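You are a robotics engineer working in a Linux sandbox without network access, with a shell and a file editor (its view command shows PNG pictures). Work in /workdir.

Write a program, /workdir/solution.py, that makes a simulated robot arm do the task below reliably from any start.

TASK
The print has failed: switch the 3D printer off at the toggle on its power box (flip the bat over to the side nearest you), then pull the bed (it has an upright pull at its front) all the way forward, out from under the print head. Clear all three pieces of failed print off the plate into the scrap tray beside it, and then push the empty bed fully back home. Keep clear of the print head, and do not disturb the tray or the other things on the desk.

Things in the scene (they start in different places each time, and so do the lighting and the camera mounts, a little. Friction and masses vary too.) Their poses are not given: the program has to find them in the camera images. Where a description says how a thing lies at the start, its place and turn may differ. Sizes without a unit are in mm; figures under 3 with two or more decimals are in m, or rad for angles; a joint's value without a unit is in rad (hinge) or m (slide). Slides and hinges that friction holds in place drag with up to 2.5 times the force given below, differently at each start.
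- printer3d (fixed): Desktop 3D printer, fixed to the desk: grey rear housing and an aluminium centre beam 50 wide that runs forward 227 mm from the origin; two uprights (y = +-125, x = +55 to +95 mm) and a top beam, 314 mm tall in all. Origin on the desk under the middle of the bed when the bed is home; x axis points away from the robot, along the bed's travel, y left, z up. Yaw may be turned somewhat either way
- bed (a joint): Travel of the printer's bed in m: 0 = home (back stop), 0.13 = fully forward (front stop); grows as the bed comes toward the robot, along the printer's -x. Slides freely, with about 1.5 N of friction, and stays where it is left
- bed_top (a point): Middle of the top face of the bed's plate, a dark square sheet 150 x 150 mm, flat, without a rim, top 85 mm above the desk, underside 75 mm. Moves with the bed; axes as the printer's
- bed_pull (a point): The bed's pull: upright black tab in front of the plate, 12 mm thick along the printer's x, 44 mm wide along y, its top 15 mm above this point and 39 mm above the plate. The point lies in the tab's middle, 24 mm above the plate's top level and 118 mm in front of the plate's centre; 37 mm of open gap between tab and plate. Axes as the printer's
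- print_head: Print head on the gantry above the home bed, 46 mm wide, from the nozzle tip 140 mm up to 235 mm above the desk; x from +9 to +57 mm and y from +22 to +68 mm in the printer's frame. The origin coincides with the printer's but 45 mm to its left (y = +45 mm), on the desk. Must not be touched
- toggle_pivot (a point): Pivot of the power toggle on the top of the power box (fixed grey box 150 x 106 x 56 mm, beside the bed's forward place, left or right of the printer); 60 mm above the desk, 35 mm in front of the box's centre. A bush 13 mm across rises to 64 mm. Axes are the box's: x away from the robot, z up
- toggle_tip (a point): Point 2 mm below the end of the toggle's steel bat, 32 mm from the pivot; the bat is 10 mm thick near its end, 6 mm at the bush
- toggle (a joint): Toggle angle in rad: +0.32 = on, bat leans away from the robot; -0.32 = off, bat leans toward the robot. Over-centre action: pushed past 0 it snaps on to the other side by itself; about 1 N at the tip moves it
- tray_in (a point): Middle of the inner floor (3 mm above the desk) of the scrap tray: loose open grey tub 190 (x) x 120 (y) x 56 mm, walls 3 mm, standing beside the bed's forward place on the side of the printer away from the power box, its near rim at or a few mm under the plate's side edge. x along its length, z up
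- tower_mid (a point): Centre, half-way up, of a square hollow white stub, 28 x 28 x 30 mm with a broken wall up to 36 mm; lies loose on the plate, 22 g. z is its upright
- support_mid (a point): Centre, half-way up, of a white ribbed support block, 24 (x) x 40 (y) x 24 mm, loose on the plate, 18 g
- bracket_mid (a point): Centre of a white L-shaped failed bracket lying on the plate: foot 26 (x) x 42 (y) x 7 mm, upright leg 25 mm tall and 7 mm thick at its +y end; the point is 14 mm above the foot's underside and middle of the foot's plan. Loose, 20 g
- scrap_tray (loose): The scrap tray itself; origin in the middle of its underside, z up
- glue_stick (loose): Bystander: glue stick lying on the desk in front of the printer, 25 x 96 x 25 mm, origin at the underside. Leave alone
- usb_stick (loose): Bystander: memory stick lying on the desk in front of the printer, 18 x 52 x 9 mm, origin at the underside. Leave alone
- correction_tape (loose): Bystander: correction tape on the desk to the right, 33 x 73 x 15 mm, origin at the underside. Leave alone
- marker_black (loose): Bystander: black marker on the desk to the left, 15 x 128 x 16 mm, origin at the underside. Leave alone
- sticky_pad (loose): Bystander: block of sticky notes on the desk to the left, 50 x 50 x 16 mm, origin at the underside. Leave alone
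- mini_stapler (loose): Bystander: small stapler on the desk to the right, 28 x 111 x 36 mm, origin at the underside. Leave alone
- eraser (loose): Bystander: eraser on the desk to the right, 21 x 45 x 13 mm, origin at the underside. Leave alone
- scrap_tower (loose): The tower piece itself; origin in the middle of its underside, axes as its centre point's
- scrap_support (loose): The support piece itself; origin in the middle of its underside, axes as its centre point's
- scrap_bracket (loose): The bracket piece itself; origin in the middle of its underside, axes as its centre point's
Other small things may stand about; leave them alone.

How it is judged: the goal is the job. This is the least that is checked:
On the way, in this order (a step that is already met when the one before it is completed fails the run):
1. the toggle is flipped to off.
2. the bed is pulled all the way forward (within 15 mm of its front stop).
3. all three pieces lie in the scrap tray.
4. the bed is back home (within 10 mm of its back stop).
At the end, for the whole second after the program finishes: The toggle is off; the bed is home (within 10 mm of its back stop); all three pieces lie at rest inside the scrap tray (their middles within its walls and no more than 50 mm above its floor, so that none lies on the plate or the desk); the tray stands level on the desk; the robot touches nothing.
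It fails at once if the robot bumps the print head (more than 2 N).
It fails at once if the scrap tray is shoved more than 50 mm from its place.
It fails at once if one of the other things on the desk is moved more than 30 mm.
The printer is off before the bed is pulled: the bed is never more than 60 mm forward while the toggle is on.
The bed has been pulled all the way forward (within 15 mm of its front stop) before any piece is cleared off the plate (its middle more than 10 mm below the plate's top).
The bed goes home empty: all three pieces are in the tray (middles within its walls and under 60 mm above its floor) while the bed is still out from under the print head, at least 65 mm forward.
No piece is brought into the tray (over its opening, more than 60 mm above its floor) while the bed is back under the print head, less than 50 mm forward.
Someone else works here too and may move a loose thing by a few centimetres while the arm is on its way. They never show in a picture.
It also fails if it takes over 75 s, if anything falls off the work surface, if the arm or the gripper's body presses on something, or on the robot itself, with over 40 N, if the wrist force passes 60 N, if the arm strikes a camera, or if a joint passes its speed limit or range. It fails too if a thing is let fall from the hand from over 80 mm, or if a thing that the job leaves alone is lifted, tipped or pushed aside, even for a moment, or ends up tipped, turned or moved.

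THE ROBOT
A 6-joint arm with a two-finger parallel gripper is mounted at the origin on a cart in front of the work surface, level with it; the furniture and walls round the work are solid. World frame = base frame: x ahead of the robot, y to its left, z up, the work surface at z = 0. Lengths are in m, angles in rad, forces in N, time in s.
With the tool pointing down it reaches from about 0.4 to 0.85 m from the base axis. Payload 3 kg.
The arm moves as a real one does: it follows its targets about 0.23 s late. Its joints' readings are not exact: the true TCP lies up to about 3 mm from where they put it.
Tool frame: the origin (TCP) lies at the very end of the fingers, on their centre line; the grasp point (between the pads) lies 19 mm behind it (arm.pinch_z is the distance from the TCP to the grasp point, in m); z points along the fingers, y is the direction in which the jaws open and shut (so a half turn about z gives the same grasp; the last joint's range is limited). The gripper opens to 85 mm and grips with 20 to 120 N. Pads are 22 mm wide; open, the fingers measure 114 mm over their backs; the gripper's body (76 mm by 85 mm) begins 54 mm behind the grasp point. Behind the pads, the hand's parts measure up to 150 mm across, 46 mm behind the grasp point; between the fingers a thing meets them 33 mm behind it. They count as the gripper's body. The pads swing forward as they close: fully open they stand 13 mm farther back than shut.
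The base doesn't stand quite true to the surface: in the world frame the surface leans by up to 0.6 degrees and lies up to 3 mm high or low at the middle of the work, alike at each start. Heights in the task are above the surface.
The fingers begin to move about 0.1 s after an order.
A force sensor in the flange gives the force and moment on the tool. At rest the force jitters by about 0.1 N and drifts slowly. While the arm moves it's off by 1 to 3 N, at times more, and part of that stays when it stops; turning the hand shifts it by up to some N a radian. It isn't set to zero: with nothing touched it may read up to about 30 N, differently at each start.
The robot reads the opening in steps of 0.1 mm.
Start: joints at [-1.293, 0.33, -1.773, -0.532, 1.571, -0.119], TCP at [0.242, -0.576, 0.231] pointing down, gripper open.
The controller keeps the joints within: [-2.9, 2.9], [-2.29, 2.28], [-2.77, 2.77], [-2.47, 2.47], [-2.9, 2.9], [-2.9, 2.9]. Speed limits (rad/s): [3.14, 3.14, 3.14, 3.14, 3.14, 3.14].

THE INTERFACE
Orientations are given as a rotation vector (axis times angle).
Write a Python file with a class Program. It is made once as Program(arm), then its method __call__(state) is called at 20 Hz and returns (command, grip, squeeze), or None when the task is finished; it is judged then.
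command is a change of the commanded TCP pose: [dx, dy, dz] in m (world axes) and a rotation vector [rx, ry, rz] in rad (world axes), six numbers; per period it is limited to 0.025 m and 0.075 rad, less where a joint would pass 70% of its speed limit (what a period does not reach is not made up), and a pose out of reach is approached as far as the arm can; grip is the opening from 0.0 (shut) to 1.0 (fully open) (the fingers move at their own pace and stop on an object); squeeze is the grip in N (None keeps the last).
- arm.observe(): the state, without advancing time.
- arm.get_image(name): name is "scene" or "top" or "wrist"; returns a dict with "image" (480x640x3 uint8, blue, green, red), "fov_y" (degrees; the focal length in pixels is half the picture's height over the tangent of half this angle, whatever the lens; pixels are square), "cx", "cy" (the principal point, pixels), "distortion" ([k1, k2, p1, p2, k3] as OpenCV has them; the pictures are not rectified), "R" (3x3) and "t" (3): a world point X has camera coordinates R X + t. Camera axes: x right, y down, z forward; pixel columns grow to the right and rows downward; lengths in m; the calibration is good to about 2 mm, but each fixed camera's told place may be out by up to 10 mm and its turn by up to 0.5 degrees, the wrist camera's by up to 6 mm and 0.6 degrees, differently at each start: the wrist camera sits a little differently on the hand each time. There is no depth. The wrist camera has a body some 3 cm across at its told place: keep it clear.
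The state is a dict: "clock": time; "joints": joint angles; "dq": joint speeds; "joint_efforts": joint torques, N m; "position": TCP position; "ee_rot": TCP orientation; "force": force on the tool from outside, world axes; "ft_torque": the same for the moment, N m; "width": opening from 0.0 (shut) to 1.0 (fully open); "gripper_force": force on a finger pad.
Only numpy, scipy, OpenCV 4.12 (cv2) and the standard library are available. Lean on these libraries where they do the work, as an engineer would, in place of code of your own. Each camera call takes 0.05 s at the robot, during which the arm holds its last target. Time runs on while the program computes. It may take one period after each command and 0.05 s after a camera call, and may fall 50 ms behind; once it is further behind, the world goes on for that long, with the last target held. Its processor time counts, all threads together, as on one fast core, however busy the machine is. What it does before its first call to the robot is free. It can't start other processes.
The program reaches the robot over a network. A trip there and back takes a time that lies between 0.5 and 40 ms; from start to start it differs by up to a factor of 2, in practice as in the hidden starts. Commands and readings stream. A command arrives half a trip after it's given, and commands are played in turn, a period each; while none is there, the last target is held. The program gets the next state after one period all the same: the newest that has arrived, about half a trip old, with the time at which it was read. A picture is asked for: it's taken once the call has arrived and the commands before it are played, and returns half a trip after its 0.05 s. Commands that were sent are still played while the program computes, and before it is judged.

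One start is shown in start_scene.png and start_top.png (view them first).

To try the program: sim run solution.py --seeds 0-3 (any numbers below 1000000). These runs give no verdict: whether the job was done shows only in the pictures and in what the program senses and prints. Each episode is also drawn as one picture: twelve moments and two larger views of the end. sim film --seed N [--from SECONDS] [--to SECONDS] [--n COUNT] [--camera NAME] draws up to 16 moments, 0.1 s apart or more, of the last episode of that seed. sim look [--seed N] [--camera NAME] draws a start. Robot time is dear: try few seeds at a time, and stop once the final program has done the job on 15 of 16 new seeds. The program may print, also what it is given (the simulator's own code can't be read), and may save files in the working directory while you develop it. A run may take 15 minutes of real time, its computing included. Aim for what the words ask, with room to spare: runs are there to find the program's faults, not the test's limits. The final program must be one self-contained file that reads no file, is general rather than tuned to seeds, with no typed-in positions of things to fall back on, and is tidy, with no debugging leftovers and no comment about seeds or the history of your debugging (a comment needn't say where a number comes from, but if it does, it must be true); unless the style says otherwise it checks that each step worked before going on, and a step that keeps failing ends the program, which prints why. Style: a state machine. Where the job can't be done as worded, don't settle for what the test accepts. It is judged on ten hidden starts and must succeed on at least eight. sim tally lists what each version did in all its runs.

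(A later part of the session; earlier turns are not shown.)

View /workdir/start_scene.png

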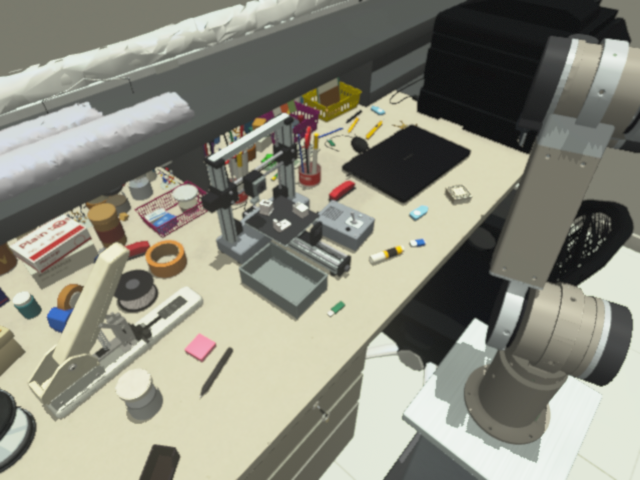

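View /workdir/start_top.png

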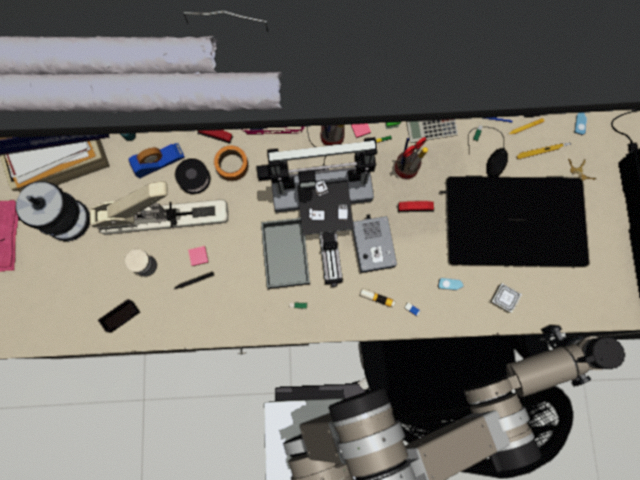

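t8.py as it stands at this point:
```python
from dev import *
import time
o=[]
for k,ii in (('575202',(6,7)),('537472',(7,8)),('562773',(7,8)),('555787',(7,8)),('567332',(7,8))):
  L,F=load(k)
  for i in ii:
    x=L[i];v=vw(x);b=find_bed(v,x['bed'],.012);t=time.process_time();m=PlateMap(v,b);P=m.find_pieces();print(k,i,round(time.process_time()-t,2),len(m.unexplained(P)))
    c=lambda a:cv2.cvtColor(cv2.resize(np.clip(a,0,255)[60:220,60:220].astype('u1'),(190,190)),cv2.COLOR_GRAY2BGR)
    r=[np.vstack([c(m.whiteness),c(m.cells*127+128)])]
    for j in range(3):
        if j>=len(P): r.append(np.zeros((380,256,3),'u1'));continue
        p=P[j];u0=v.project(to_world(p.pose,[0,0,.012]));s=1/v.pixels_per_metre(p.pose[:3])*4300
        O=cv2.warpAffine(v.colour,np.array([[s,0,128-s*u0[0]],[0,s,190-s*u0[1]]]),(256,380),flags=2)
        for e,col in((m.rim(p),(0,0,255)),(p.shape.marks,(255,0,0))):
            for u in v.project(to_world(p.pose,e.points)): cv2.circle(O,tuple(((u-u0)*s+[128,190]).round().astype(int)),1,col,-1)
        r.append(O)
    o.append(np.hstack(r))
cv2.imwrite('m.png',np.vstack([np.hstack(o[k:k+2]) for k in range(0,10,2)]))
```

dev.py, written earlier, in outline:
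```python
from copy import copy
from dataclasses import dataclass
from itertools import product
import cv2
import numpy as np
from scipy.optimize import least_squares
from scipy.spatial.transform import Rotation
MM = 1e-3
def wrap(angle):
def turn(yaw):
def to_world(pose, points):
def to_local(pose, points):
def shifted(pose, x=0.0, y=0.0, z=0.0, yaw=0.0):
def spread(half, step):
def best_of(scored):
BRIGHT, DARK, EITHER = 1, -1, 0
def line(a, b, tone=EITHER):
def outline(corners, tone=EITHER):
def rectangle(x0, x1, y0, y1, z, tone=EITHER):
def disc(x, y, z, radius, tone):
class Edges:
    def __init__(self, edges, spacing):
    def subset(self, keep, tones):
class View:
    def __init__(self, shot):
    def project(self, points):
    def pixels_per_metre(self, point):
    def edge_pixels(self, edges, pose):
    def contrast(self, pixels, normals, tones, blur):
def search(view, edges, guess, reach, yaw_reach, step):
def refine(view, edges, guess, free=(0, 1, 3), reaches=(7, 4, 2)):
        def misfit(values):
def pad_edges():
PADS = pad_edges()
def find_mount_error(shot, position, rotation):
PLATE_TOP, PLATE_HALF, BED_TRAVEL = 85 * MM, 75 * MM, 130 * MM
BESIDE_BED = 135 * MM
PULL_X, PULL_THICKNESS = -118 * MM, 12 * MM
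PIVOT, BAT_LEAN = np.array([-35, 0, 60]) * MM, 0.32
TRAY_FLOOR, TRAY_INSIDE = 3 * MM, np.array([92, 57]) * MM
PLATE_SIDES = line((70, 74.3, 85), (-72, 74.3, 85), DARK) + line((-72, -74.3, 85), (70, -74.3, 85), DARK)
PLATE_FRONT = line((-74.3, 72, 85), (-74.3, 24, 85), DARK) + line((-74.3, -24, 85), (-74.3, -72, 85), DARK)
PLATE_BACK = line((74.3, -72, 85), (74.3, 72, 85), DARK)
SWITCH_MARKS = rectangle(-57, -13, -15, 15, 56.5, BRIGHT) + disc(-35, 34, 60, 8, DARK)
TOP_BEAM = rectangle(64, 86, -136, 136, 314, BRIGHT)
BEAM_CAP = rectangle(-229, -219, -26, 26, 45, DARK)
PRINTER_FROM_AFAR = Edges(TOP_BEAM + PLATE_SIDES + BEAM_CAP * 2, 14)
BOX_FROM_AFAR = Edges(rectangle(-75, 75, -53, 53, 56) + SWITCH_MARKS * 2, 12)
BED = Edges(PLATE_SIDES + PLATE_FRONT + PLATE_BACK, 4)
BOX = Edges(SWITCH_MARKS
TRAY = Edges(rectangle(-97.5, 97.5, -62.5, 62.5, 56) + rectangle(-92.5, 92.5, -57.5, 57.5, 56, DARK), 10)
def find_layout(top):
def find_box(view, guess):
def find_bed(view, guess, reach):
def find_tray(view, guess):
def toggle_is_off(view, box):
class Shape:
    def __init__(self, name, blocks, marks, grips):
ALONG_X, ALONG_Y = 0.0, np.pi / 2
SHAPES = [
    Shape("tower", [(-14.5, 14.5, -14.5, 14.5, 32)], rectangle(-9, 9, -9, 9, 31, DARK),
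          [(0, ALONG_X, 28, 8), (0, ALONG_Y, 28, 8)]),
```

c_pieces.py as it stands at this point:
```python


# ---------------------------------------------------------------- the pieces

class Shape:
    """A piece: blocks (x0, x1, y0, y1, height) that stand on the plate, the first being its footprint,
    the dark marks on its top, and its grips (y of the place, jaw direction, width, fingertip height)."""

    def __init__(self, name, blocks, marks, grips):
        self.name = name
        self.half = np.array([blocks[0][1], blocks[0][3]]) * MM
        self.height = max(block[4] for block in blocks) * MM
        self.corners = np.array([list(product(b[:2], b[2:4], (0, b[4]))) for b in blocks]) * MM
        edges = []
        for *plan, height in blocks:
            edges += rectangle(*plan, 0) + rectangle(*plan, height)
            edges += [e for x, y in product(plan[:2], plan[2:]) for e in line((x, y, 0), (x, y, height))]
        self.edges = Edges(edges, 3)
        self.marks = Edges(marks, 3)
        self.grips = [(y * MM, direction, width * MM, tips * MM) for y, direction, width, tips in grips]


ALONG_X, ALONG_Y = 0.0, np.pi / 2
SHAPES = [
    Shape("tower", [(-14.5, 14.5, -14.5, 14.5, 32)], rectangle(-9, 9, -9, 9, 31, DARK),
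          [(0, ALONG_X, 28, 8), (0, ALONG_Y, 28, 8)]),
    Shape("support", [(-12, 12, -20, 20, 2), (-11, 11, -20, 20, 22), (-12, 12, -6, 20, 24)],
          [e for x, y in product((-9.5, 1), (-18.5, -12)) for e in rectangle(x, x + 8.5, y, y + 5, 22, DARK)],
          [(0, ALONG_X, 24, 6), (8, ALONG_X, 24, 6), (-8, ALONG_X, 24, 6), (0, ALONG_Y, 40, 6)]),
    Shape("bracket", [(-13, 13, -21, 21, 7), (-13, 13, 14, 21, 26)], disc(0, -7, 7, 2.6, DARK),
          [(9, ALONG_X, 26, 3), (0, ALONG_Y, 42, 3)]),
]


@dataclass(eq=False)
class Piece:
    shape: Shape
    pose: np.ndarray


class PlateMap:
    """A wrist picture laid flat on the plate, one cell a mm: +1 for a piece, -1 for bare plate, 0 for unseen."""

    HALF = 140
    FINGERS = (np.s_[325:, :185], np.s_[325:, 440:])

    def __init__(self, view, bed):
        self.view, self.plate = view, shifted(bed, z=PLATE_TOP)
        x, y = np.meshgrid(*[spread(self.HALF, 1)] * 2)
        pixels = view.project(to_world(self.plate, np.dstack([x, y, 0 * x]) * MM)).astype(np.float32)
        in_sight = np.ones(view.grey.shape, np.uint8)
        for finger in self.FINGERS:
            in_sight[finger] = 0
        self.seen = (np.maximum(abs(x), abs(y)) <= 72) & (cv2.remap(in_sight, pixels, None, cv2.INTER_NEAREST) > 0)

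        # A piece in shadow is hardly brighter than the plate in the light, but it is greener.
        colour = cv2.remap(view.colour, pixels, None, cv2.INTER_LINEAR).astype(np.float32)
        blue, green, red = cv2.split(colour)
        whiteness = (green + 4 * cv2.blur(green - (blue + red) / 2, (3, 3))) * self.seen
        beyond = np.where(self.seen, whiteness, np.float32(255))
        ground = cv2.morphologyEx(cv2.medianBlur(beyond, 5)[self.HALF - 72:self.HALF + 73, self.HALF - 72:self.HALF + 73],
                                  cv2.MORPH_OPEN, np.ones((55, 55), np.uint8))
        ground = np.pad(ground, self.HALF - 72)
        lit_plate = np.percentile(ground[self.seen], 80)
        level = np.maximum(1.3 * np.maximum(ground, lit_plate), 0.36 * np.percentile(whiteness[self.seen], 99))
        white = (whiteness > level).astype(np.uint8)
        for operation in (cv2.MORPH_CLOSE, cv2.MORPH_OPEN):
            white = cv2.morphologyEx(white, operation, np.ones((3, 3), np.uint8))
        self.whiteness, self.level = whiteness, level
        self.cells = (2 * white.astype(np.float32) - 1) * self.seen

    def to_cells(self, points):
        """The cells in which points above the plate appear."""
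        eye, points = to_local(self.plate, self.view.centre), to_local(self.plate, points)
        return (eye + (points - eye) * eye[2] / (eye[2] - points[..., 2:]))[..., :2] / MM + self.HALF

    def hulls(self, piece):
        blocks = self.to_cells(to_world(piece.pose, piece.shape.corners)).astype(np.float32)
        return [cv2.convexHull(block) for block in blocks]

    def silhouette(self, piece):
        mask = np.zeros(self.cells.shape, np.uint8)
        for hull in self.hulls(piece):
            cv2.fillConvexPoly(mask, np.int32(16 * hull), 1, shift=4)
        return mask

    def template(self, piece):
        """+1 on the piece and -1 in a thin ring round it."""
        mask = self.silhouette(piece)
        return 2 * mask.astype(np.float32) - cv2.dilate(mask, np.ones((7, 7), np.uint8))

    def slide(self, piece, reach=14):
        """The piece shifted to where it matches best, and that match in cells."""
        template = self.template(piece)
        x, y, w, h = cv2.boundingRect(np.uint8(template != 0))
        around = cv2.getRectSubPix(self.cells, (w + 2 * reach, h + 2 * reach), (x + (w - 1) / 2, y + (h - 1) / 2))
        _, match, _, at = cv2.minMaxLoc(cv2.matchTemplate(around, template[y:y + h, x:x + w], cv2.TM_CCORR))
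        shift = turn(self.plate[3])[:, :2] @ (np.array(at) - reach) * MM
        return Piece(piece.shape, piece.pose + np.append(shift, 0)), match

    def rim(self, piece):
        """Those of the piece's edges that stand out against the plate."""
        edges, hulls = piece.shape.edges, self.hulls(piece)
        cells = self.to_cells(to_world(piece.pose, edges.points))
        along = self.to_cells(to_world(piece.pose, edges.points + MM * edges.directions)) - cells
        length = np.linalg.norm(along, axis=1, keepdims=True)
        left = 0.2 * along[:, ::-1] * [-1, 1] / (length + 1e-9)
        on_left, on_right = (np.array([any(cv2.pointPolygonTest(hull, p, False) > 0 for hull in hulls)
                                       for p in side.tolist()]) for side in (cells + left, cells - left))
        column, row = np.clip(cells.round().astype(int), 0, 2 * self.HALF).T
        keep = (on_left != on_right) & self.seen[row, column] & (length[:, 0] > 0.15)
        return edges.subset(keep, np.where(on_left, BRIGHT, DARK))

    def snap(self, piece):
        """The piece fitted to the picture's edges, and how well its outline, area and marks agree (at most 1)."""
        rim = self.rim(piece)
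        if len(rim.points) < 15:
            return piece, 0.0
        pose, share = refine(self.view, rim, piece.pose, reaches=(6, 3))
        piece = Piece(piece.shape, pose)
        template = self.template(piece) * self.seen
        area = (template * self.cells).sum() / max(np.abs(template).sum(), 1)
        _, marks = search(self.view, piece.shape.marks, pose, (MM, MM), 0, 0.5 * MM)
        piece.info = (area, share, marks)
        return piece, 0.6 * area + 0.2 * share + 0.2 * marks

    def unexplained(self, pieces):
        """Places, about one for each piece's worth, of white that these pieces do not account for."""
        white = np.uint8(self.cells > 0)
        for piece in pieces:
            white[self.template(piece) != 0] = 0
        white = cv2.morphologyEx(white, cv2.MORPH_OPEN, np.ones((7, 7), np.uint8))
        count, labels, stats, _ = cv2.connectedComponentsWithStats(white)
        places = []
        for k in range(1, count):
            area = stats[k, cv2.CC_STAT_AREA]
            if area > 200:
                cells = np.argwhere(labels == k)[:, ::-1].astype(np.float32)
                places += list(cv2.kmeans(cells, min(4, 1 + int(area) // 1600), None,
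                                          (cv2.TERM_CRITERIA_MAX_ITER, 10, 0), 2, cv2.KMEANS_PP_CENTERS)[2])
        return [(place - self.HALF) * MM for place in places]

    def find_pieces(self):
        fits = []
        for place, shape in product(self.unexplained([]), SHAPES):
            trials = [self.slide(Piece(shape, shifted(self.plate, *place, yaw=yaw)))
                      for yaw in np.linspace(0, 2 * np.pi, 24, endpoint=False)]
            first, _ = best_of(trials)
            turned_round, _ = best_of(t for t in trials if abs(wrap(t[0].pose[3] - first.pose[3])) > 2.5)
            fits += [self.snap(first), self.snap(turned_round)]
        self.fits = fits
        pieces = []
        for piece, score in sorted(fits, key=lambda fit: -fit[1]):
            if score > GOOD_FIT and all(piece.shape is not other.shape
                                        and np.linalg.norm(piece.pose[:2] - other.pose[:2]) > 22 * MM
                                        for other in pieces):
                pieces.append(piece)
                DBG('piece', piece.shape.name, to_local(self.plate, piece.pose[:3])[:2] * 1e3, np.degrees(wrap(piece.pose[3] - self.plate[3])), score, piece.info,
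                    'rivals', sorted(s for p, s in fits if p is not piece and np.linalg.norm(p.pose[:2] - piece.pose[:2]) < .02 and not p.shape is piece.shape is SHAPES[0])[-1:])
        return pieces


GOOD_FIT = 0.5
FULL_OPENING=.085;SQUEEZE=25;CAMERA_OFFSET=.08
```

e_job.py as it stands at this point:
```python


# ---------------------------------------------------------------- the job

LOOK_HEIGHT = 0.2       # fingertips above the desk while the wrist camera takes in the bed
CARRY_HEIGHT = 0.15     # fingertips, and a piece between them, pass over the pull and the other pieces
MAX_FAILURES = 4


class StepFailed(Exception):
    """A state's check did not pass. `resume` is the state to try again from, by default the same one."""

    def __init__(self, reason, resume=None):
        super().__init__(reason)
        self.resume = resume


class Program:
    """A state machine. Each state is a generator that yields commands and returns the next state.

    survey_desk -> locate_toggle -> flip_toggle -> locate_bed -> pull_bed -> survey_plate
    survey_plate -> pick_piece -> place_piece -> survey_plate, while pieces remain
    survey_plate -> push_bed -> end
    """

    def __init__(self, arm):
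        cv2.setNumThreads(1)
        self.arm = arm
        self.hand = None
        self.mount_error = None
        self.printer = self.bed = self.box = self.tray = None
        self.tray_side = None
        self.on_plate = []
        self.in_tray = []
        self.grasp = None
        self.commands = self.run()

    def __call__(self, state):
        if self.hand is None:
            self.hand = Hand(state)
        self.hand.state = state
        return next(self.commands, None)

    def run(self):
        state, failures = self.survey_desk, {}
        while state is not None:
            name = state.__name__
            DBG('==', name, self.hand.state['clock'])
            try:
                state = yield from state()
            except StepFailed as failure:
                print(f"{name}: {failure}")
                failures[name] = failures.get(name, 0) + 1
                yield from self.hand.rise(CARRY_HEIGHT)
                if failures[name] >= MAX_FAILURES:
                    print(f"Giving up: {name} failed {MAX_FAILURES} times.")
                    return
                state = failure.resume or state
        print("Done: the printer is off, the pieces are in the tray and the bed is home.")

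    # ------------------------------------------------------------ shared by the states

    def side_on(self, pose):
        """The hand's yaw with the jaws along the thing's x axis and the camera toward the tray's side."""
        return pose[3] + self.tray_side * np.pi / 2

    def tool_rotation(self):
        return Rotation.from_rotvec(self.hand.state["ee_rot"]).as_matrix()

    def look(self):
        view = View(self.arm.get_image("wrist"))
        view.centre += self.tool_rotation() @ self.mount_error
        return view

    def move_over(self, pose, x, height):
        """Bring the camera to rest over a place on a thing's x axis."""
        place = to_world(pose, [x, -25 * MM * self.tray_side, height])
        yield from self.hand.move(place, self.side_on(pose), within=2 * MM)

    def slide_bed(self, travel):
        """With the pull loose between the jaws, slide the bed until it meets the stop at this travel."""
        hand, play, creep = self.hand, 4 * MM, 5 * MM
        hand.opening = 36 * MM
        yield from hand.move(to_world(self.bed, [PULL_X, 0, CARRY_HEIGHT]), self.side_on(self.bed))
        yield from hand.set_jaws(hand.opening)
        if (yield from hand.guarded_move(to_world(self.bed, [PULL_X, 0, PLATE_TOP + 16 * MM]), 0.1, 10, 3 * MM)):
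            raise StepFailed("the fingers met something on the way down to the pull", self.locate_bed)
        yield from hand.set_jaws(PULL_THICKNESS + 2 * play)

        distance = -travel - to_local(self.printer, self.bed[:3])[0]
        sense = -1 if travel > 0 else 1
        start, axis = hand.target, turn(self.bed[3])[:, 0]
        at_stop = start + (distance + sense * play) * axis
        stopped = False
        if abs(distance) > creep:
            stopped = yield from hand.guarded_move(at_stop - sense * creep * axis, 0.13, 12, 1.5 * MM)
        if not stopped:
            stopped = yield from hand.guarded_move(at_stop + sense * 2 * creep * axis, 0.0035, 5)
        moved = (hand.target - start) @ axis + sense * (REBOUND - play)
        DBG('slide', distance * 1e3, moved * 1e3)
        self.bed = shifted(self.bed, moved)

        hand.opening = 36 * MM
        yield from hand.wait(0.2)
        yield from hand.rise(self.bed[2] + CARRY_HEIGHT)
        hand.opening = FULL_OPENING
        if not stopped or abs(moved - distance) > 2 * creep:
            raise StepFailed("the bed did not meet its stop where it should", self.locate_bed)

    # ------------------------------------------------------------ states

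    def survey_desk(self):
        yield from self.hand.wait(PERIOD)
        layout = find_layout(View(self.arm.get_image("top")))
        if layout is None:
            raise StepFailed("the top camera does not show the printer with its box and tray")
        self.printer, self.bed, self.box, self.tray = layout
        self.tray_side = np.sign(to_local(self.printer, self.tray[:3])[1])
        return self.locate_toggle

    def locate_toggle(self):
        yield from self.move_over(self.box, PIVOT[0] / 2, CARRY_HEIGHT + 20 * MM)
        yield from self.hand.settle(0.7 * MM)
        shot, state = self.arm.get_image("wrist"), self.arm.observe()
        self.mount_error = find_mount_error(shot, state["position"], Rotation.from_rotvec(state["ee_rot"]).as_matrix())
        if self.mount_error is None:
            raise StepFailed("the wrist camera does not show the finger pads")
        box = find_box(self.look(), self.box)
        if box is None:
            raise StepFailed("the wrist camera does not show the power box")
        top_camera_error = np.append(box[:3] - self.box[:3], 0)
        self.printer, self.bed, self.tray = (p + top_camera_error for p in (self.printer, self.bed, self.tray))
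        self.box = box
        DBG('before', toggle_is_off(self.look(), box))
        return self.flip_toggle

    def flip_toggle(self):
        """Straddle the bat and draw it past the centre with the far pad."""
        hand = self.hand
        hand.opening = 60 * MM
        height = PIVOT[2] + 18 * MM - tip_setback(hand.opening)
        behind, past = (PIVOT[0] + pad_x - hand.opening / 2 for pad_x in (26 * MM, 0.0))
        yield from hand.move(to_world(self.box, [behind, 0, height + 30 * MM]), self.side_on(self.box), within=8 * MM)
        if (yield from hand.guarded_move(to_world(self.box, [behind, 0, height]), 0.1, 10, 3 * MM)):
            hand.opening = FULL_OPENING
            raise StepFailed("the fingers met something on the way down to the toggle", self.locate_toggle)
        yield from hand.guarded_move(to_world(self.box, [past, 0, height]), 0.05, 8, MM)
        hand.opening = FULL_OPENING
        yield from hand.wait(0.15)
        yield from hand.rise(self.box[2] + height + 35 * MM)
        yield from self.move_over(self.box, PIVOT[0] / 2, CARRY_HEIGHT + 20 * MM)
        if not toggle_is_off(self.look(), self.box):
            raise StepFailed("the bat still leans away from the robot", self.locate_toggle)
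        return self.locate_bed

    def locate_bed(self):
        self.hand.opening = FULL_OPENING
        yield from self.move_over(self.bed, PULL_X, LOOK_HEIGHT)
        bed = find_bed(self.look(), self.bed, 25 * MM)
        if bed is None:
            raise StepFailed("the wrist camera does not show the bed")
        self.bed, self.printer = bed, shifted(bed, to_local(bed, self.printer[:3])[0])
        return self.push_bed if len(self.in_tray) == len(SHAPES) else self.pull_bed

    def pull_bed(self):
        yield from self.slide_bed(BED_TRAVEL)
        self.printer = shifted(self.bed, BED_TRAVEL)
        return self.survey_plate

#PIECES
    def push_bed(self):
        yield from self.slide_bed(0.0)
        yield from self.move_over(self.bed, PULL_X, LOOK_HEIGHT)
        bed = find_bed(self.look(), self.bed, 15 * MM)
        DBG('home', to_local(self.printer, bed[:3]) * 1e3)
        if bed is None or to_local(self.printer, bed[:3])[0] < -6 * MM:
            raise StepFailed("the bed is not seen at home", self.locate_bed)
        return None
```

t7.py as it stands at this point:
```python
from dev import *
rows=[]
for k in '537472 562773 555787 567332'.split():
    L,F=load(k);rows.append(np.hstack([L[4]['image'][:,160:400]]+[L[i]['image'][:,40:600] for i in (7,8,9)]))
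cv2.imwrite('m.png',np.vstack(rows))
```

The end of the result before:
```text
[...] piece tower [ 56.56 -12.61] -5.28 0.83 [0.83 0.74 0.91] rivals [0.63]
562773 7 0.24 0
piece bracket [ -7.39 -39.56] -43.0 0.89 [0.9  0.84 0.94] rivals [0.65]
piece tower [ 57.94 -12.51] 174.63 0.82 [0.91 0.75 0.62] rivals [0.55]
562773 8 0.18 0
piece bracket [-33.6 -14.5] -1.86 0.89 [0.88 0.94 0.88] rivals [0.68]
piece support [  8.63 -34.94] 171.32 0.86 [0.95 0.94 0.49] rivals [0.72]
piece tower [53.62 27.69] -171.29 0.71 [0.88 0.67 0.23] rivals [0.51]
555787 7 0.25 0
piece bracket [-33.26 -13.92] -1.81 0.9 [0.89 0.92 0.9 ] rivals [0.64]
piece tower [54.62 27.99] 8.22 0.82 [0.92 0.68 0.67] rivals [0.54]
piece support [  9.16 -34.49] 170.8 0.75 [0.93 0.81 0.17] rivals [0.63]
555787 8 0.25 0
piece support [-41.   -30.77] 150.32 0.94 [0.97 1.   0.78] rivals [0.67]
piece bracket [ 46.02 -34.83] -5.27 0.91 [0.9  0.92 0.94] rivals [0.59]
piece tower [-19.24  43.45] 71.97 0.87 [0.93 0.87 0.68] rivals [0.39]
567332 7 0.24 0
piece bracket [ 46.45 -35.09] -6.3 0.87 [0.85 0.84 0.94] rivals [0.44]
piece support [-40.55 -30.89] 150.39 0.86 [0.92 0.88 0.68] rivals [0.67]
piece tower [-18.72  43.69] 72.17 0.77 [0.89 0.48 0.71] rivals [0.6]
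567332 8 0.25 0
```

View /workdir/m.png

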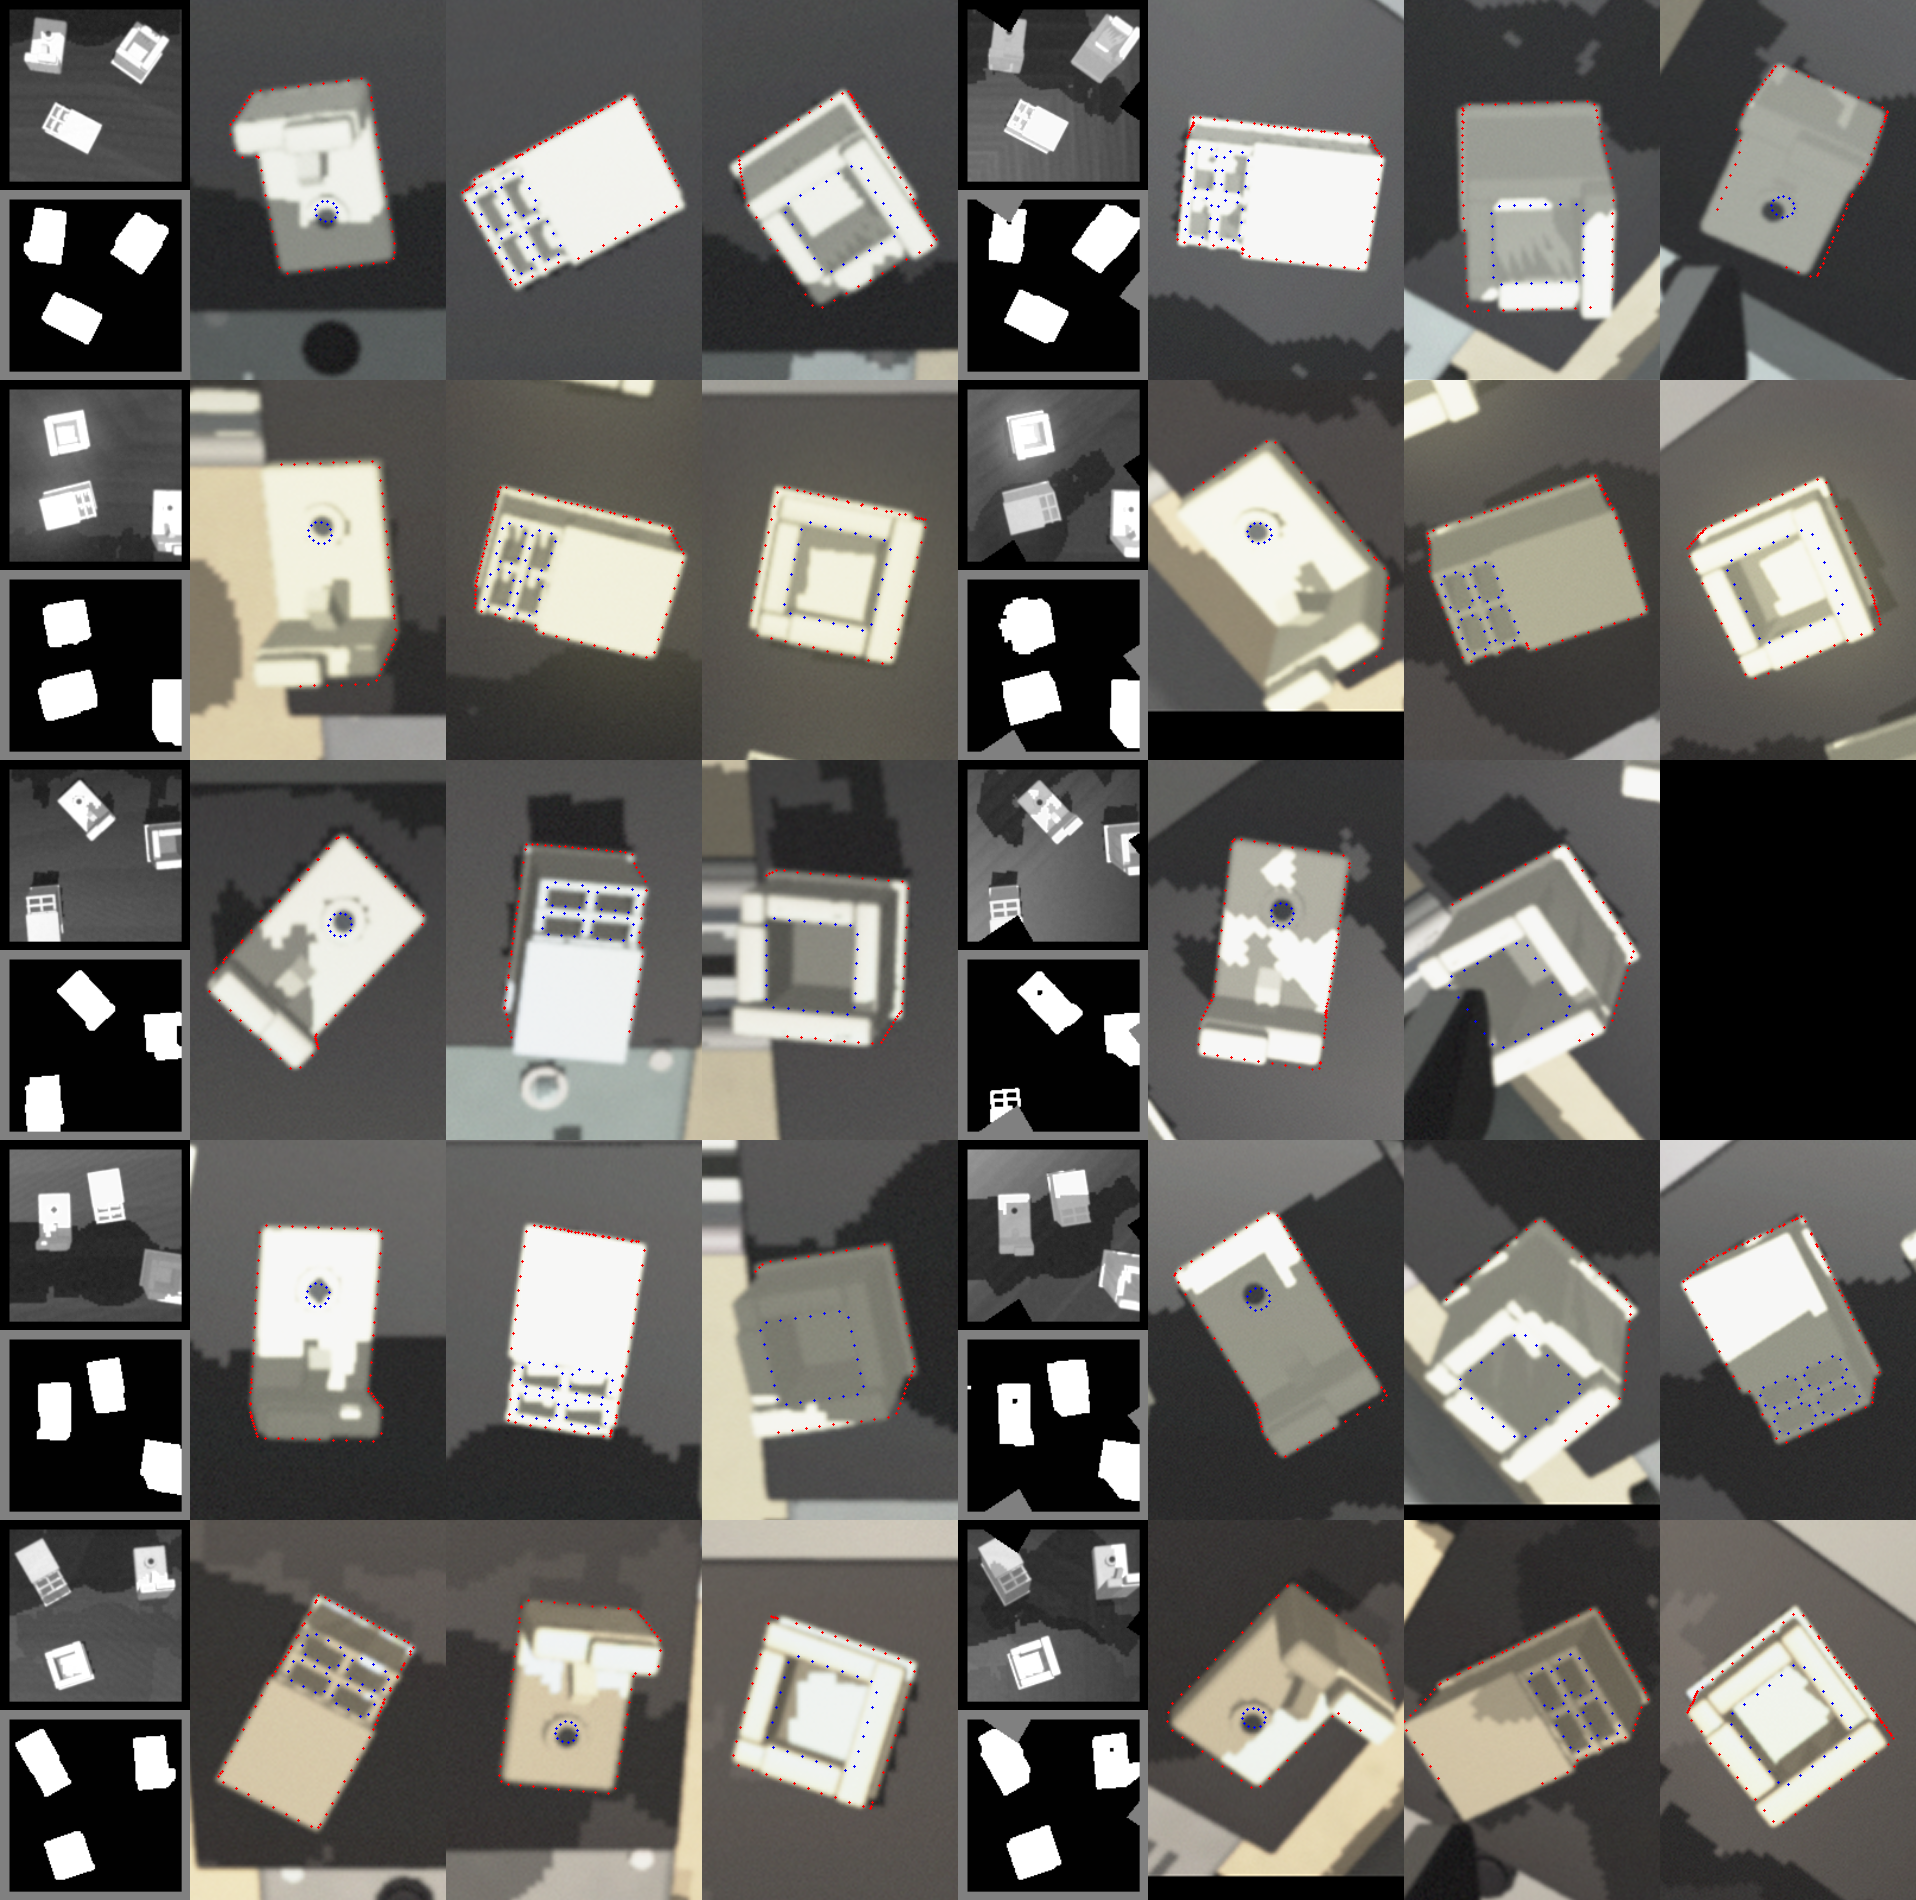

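```bash
cd /workdir; python3 - <<'E'
s=open('c_pieces.py').read()
s=s[:s.index('GOOD_FIT = 0.5')]
s=s.replace("ALONG_X, ALONG_Y =","GOOD_FIT = 0.58\nALONG_X, ALONG_Y =")
a=s.index('    HALF = 140');b=s.index('    def to_cells')
s=s[:a]+'''    HALF, INSIDE = 140, 72
    FINGERS = (np.s_[325:, :185], np.s_[325:, 440:])

    def __init__(self, view, bed):
        self.view, self.plate = view, shifted(bed, z=PLATE_TOP)
        x, y = np.meshgrid(*[spread(self.INSIDE, 1)] * 2)
        pixels = view.project(to_world(self.plate, np.dstack([x, y, 0 * x]) * MM)).astype(np.float32)
        in_sight = np.ones(view.grey.shape, np.uint8)
        for finger in self.FINGERS:
            in_sight[finger] = 0
        seen = cv2.remap(in_sight, pixels, None, cv2.INTER_NEAREST) > 0

        # A piece in shadow is hardly brighter than the plate in the light, but it is greener.
        blue, green, red = cv2.split(cv2.remap(view.colour, pixels, None, cv2.INTER_LINEAR).astype(np.float32))
        whiteness = green + 4 * cv2.blur(green - (blue + red) / 2, (3, 3))
        whiteness[~seen] = 255
        ground = cv2.morphologyEx(cv2.medianBlur(whiteness, 5), cv2.MORPH_OPEN, np.ones((55, 55), np.uint8))
        lit_plate = np.percentile(ground[seen], 80)
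        level = np.maximum(1.3 * np.clip(ground, lit_plate, 1.4 * lit_plate), 0.36 * np.percentile(view.grey[::4], 99))
        white = cv2.morphologyEx(np.uint8((whiteness > level) & seen), cv2.MORPH_CLOSE, np.ones((3, 3), np.uint8))
        for hole in cv2.findContours(white, cv2.RETR_LIST, cv2.CHAIN_APPROX_SIMPLE)[0]:
            if cv2.contourArea(hole) < 500:
                cv2.fillPoly(white, [hole], 1)
        self.seen = np.pad(seen, self.HALF - self.INSIDE)
        self.cells = np.pad((2 * white.astype(np.float32) - 1) * seen, self.HALF - self.INSIDE)

'''+s[b:]
s=s.replace("        self.fits = fits\n","")
s=s.replace("        piece.info = (area, share, marks)\n","").replace("score, piece.info,\n                    'rivals'","score, 'rivals'")
s=s.replace('''    def find_pieces(self):
''','''    def find_pieces(self):
        """The pieces on the plate, the surest first."""
''')
s+='''# ---------------------------------------------------------------- room for the hand

FULL_OPENING, SQUEEZE = 85 * MM, 25
PAD_HALF, FINGER_THICKNESS = 11 * MM, 13 * MM
LINK_REACH = 33 * MM                # a finger's link, out from its pad, level with the tray's rim
BODY_HALF = 43 * MM
KNUCKLES_HALF = (20 * MM, 71 * MM)  # with the jaws narrowed for a piece
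CAMERA_OFFSET, CAMERA_HALF = 80 * MM, 24 * MM
LAST_JOINT_RANGE = 2.75
CLEAR_OF_HEAD_X = -112 * MM         # this far in front of the printer's origin the hand can turn freely


def tip_setback(opening):
    """Roughly how far the fingertips stand behind the TCP."""
    return 13 * MM * (opening / FULL_OPENING) ** 3


class Patch:
    """A rectangle in plan view."""

    RIM = Edges(rectangle(-1, 1, -1, 1, 0), 0.1).points / MM

    def __init__(self, pose, half):
        self.pose, self.half = pose, np.array(half)
        self.rim = to_world(pose, self.RIM * np.append(half, 0))

    def distances(self, points):
        """Signed distances of points from the rectangle, negative inside."""
        out = np.abs(to_local(self.pose, points)[:, :2]) - self.half
        return np.hypot(*np.maximum(out, 0).T) + np.minimum(np.maximum(*out.T), 0)


def clearance(these, those):
    """The narrowest gap between two sets of patches."""
    return min((min(a.distances(b.rim).min(), b.distances(a.rim).min()) for a in these for b in those), default=np.inf)


def finger_patches(hand, width, opening):
    """The ground that the fingers cover between gripping `width` and standing open."""
    inner, outer = width / 2, opening / 2 + FINGER_THICKNESS
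    return [Patch(shifted(hand, y=side * (inner + outer) / 2), (PAD_HALF, (outer - inner) / 2)) for side in (1, -1)]


def head_clearance(hand, printer):
    """The gap between the hand with its camera and the print head with its gantry."""
    parts = [Patch(hand, KNUCKLES_HALF), Patch(hand, (BODY_HALF, BODY_HALF)),
             Patch(shifted(hand, CAMERA_OFFSET), (CAMERA_HALF, CAMERA_HALF))]
    head = Patch(shifted(printer, 33 * MM, 45 * MM), (24 * MM, 23 * MM))
    gantry = Patch(shifted(printer, 60 * MM), (35 * MM, 180 * MM))
    return clearance(parts, [head, gantry])


@dataclass
class Grasp:
    piece: Piece
    hand: np.ndarray    # the TCP's pose; its x axis points to the camera and the jaws open along its y axis
    width: float
    opening: float

    def piece_pose(self, hand):
        """Where the held piece is with the hand at another pose."""
        return shifted(hand, *to_local(self.hand, self.piece.pose[:3]), self.piece.pose[3] - self.hand[3])


def plan_grasp(pieces, bed, printer, home_yaw, arm_yaw):
    """The roomiest grasp of any piece, turning the hand little from `home_yaw`; None if there is no safe one.

    `arm_yaw` is the hand's yaw with the last joint at mid range.
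    """
    pull = Patch(shifted(bed, PULL_X), (14 * MM, 26 * MM))
    options = []
    for piece in pieces:
        obstacles = [pull] + [Patch(p.pose, p.shape.half + MM) for p in pieces if p is not piece]
        for (y, direction, width, tips), side, slack in product(piece.shape.grips, (1, -1), (16 * MM, 9 * MM)):
            hand = shifted(piece.pose, y=y, z=tips - tip_setback(width), yaw=direction + side * np.pi / 2)
            hand[3] = arm_yaw + wrap(hand[3] - arm_yaw)
            headroom = head_clearance(hand, printer)
            room = clearance(finger_patches(hand, width, width + slack), obstacles)
            if abs(hand[3] - arm_yaw) < LAST_JOINT_RANGE and headroom > 5 * MM and room > -3 * MM:
                merit = (3 * min(room, 6 * MM) + 2 * min(headroom, 20 * MM) + 0.7 * slack - 0.5 * width
                         - 0.2 * abs(y) - 4 * MM * abs(hand[3] - home_yaw))
                options.append((Grasp(piece, hand, width, width + slack), merit))
                options[-1][0].info = (room * 1e3, headroom * 1e3)  # DBG(
    return best_of(options)[0] if options else None


def plan_release(grasp, opening, tray, yaw, bed, in_tray):
    """The hand's pose that sets the held piece down in the tray; None if the hand doesn't fit in.

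    The first two pieces go toward the ends, to leave room in the middle for the third.
    `in_tray` are the pieces already there, with poses in the tray's frame.
    """
    inside, plate = Patch(tray, TRAY_INSIDE), Patch(bed, (PLATE_HALF, PLATE_HALF))
    others = [Patch(shifted(tray, *p.pose), p.shape.half + MM) for p in in_tray]
    outward = np.sign(to_local(bed, tray[:3])[1])
    favourite = np.array([(50, -15), (-50, -15), (0, 25)][len(in_tray)]) * MM * [1, outward]
    height = TRAY_FLOOR + 2.5 * MM + grasp.hand[2] - grasp.piece.pose[2]
    options = []
    for place in product(spread(40 * MM, 5 * MM), spread(40 * MM, 5 * MM)):
        hand = np.append(to_world(tray, [*place, height]), yaw)
        piece = Patch(grasp.piece_pose(hand), grasp.piece.shape.half)
        links = Patch(hand, (KNUCKLES_HALF[0], opening / 2 + LINK_REACH))
        if (inside.distances(np.r_[piece.rim, links.rim]).max() > -6 * MM
                or plate.distances(hand[None, :3])[0] < BODY_HALF + 6 * MM):
            continue
        room = clearance([piece] + finger_patches(hand, grasp.width, opening), others)
        if room < MM:
            hand[2] += max(p.shape.height for p in in_tray) + 4 * MM
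        options.append((hand, 20 * min(room, 6 * MM) - np.linalg.norm(place - favourite)))
    return best_of(options)[0] if options else None
'''
open('c_pieces.py','w').write(s)

s=open('e_job.py').read()
s=s.replace('#PIECES\n','''    def survey_plate(self):
        hand = self.hand
        hand.opening = FULL_OPENING
        yield from self.move_over(self.bed, 0.0, LOOK_HEIGHT + 10 * MM)
        view = self.look()
        plate = find_bed(view, self.bed, 20 * MM)
        if plate is None or to_local(self.printer, plate[:3])[0] > -BED_TRAVEL + 7 * MM:
            raise StepFailed("the bed is not seen at its front stop", self.locate_bed)
        self.on_plate = PlateMap(view, plate).find_pieces()[:len(SHAPES) - len(self.in_tray)]
        if not self.on_plate:
            raise StepFailed("a piece is missing: it is not seen on the plate and was not set down in the tray")
        self.grasp = plan_grasp(self.on_plate, plate, shifted(plate, BED_TRAVEL), self.side_on(plate),
                                hand.yaw + hand.state["joints"][5])
        if self.grasp is None:
            raise StepFailed("no piece can be gripped clear of the others and of the print head")
        DBG('grasp', self.grasp.piece.shape.name, self.grasp.width * 1e3, self.grasp.opening * 1e3, np.degrees(self.grasp.hand[3]), self.grasp.info)
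        return self.pick_piece

    def pick_piece(self):
        hand, grasp = self.hand, self.grasp
        hover = self.bed[2] + HOVER_HEIGHT
        yield from hand.move(self.clear_of_head(np.append(grasp.hand[:2], hover)), grasp.hand[3], within=1.5 * MM)

        # Someone may have moved a piece since the survey.
        plate = PlateMap(self.look(), self.bed)
        piece, fit = plate.snap(plate.slide(grasp.piece, reach=4)[0])
        drift = np.linalg.norm(piece.pose[:2] - grasp.piece.pose[:2])
        strays = [place for place in plate.unexplained(self.on_plate)
                  if np.linalg.norm(place - to_local(plate.plate, grasp.hand[:3])[:2]) < 70 * MM]
        DBG('hover', fit, drift * 1e3, np.degrees(piece.pose[3] - grasp.piece.pose[3]), len(strays))
        if fit < GOOD_FIT - 0.1 or drift > 5 * MM or (strays and self.pieces_moved(plate)):
            raise StepFailed("the pieces are no longer where they were seen", self.survey_plate)
        grasp.hand[:3] = to_world(piece.pose, to_local(grasp.piece.pose, grasp.hand[:3]))
        grasp.piece = piece

        yield from hand.set_jaws(grasp.opening)
        yield from hand.move(np.append(grasp.hand[:2], hover), within=2 * MM)
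        if (yield from hand.guarded_move(grasp.hand[:3], 0.07, 6)):
            raise StepFailed("the fingers met something on the way down to the piece", self.survey_plate)
        yield from hand.set_jaws(0.0)
        DBG('gap', hand.gap * 1e3)
        if abs(hand.gap - grasp.width) > 6 * MM:
            yield from hand.set_jaws(max(grasp.opening, hand.gap + 6 * MM))
            raise StepFailed("the jaws did not close on the piece's width", self.survey_plate)
        yield from self.retreat()
        self.check_grip()
        return self.place_piece

    def place_piece(self):
        hand, grasp = self.hand, self.grasp
        over_tray = to_world(self.tray, [0, 0, CARRY_HEIGHT + self.view_change()])
        yield from hand.move(self.clear_of_head(over_tray), self.side_on(self.tray), within=3 * MM)
        self.check_grip()
        tray = find_tray(self.look(), self.tray)
        if tray is None:
            raise StepFailed("the wrist camera does not show the tray")
        self.tray = tray
        opening = grasp.width + 9 * MM
        release = plan_release(grasp, opening, tray, self.side_on(tray), self.bed, self.in_tray)
        if release is None:
            raise StepFailed("there is no room for the hand in the tray")
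        DBG('release', to_local(tray, release[:3]) * 1e3)

        yield from hand.move(np.append(release[:2], tray[2] + 110 * MM), release[3], within=8 * MM)
        blocked = yield from hand.guarded_move(release[:3] + [0, 0, 10 * MM], 0.16, 8, 6 * MM)
        if blocked:
            raise StepFailed("the hand met something on the way down into the tray")
        yield from hand.guarded_move(release[:3], 0.03, 4)
        self.check_grip()
        DBG('gap', hand.gap * 1e3)
        yield from hand.set_jaws(opening)
        pose = grasp.piece_pose(release)
        self.in_tray.append(Piece(grasp.piece.shape, np.append(to_local(tray, pose[:3]), pose[3] - tray[3])))
        yield from hand.rise(tray[2] + CARRY_HEIGHT)
        return self.survey_plate if len(self.in_tray) < len(SHAPES) else self.push_bed

''')
s=s.replace('''[x, -25 * MM * self.tray_side, height])''','''[x, -25 * MM * self.tray_side, height + self.view_change()])''')
s=s.replace('''    def slide_bed(''','''    def view_change(self):
        """Extra height that gives a repeated look another background and other shadows."""
        return 12 * MM * (sum(self.failures.values()) % 3)

    def clear_of_head(self, point):
        """The nearest point at which the hand can turn without coming near the print head."""
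        x, y, z = to_local(self.printer, point)
        return to_world(self.printer, [min(x, CLEAR_OF_HEAD_X), y, z])

    def retreat(self):
        """Straight up, then away from the print head."""
        if self.printer is not None:
            yield from self.hand.rise(self.printer[2] + CARRY_HEIGHT)
            yield from self.hand.move(self.clear_of_head(self.hand.target), within=12 * MM)

    def check_grip(self):
        if self.hand.gap < self.grasp.width - 8 * MM:
            raise StepFailed("the piece slipped out of the jaws", self.survey_plate)

    def pieces_moved(self, plate):
        """Whether the plate map shows a piece where the survey saw none."""
        return any(min(np.linalg.norm(piece.pose[:2] - known.pose[:2]) for known in self.on_plate) > 10 * MM
                   for piece in plate.find_pieces()[:len(self.on_plate)])

    def slide_bed(''')
s=s.replace("state, failures = self.survey_desk, {}","state = self.survey_desk").replace("failures[name] = failures.get(name, 0) + 1","self.failures[name] += 1").replace("if failures[name]","if self.failures[name]").replace("yield from self.hand.rise(CARRY_HEIGHT)","yield from self.retreat()")
s=s.replace("        self.commands =","        self.failures = Counter()\n        self.commands =").replace("MAX_FAILURES = 4","HOVER_HEIGHT = 0.135    # empty fingers pass over them\nMAX_FAILURES = 4")
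s=s.replace('''        yield from hand.move(to_world(self.bed, [PULL_X, 0, CARRY_HEIGHT]), self.side_on(self.bed))
        yield from hand.set_jaws(hand.opening)
''','''        yield from hand.move(to_world(self.bed, [PULL_X, 0, CARRY_HEIGHT]), self.side_on(self.bed), within=6 * MM)
''')
open('e_job.py','w').write(s)
s=open('a_core.py').read().replace("from copy","from collections import Counter\nfrom copy",1);open('a_core.py','w').write(s)
E
cat > mk.sh <<'E'
cat a_core.py b_models.py c_pieces.py d_hand.py e_job.py f_dbg.py > dev.py
cat a_core.py b_models.py c_pieces.py d_hand.py e_job.py | grep -v 'DBG(' > solution.py
E
sh mk.sh; python3 t8.py | grep -v ^bed | cut -c1-70 | paste - - - - | head -12
python3 -c "
from dev import *
import time
for k in '537472 562773 555787 567332'.split():
    L,F=load(k);x=L[7];v=vw(x);b=find_bed(v,x['bed'],.012);P=PlateMap(v,b).find_pieces();T=[];tr=find_tray(vw(L[9]),x['tray'])
    while P:
        t=time.process_time();g=plan_grasp(P,b,shifted(b,.13),b[3]+x['side']*1.57,-.13);r=plan_release(g,g.width+.009,tr,tr[3]+x['side']*np.pi/2,b,T)
        DBG('  ',g.piece.shape.name,g.width*1e3,g.opening*1e3,np.degrees(g.hand[3]),g.info,to_local(tr,r[:3])*1e3,time.process_time()-t)
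        q=g.piece_pose(r);T.append(Piece(g.piece.shape,np.append(to_local(tr,q[:3]),q[3]-tr[3])));P.remove(g.piece)
" | grep '^  '
```

```text
piece bracket [-39.39 -40.41] 7.06 0.91 rivals [0.61]	piece support [-18.73  29.56] -62.11 0.86 rivals [0.72]	piece tower [ 34.72 -29.53] -147.82 0.84 rivals [0.62]	575202 6 0.23 0
   tower 28.0 44.0 -96.23 [ 33.54 103.63] [30.    5.   13.04] 0.04
   support 24.0 40.0 -7.54 [49.03 53.42] [-35.     5.    11.21] 0.04
   bracket 26.0 42.0 -81.53 [131.45   6.35] [ 10.   -20.    44.13] 0.04
   support 24.0 40.0 -101.09 [ 31.69 107.25] [35.    5.   11.21] 0.04
   tower 28.0 44.0 -101.18 [11.89 23.96] [-30.     5.    13.04] 0.04
   bracket 26.0 42.0 -139.67 [70.23 91.65] [-10.   -20.    44.13] 0.04
   support 40.0 56.0 -7.59 [16.38 39.94] [25.    5.   10.15] 0.03
   bracket 26.0 42.0 -90.78 [ 36.36 101.3 ] [-35.     5.     8.13] 0.03
   tower 28.0 44.0 -80.33 [121.69  12.53] [ 20.   -30.    13.04] 0.04
   support 24.0 40.0 63.98 [ 28.89 107.65] [35.   -5.   11.21] 0.04
   bracket 26.0 42.0 88.4 [42.96 35.71] [-35.    -5.     8.13] 0.04
   tower 28.0 44.0 75.63 [51.62 84.54] [-15.    30.    13.04] 0.04
Traceback (most recent call last):
  File "/workdir/t8.py", line 9, in <module>
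    r=[np.vstack([c(m.whiteness),c(m.cells*127+128)])]
                    ^^^^^^^^^^^
AttributeError: 'PlateMap' object has no attribute 'whiteness'
```

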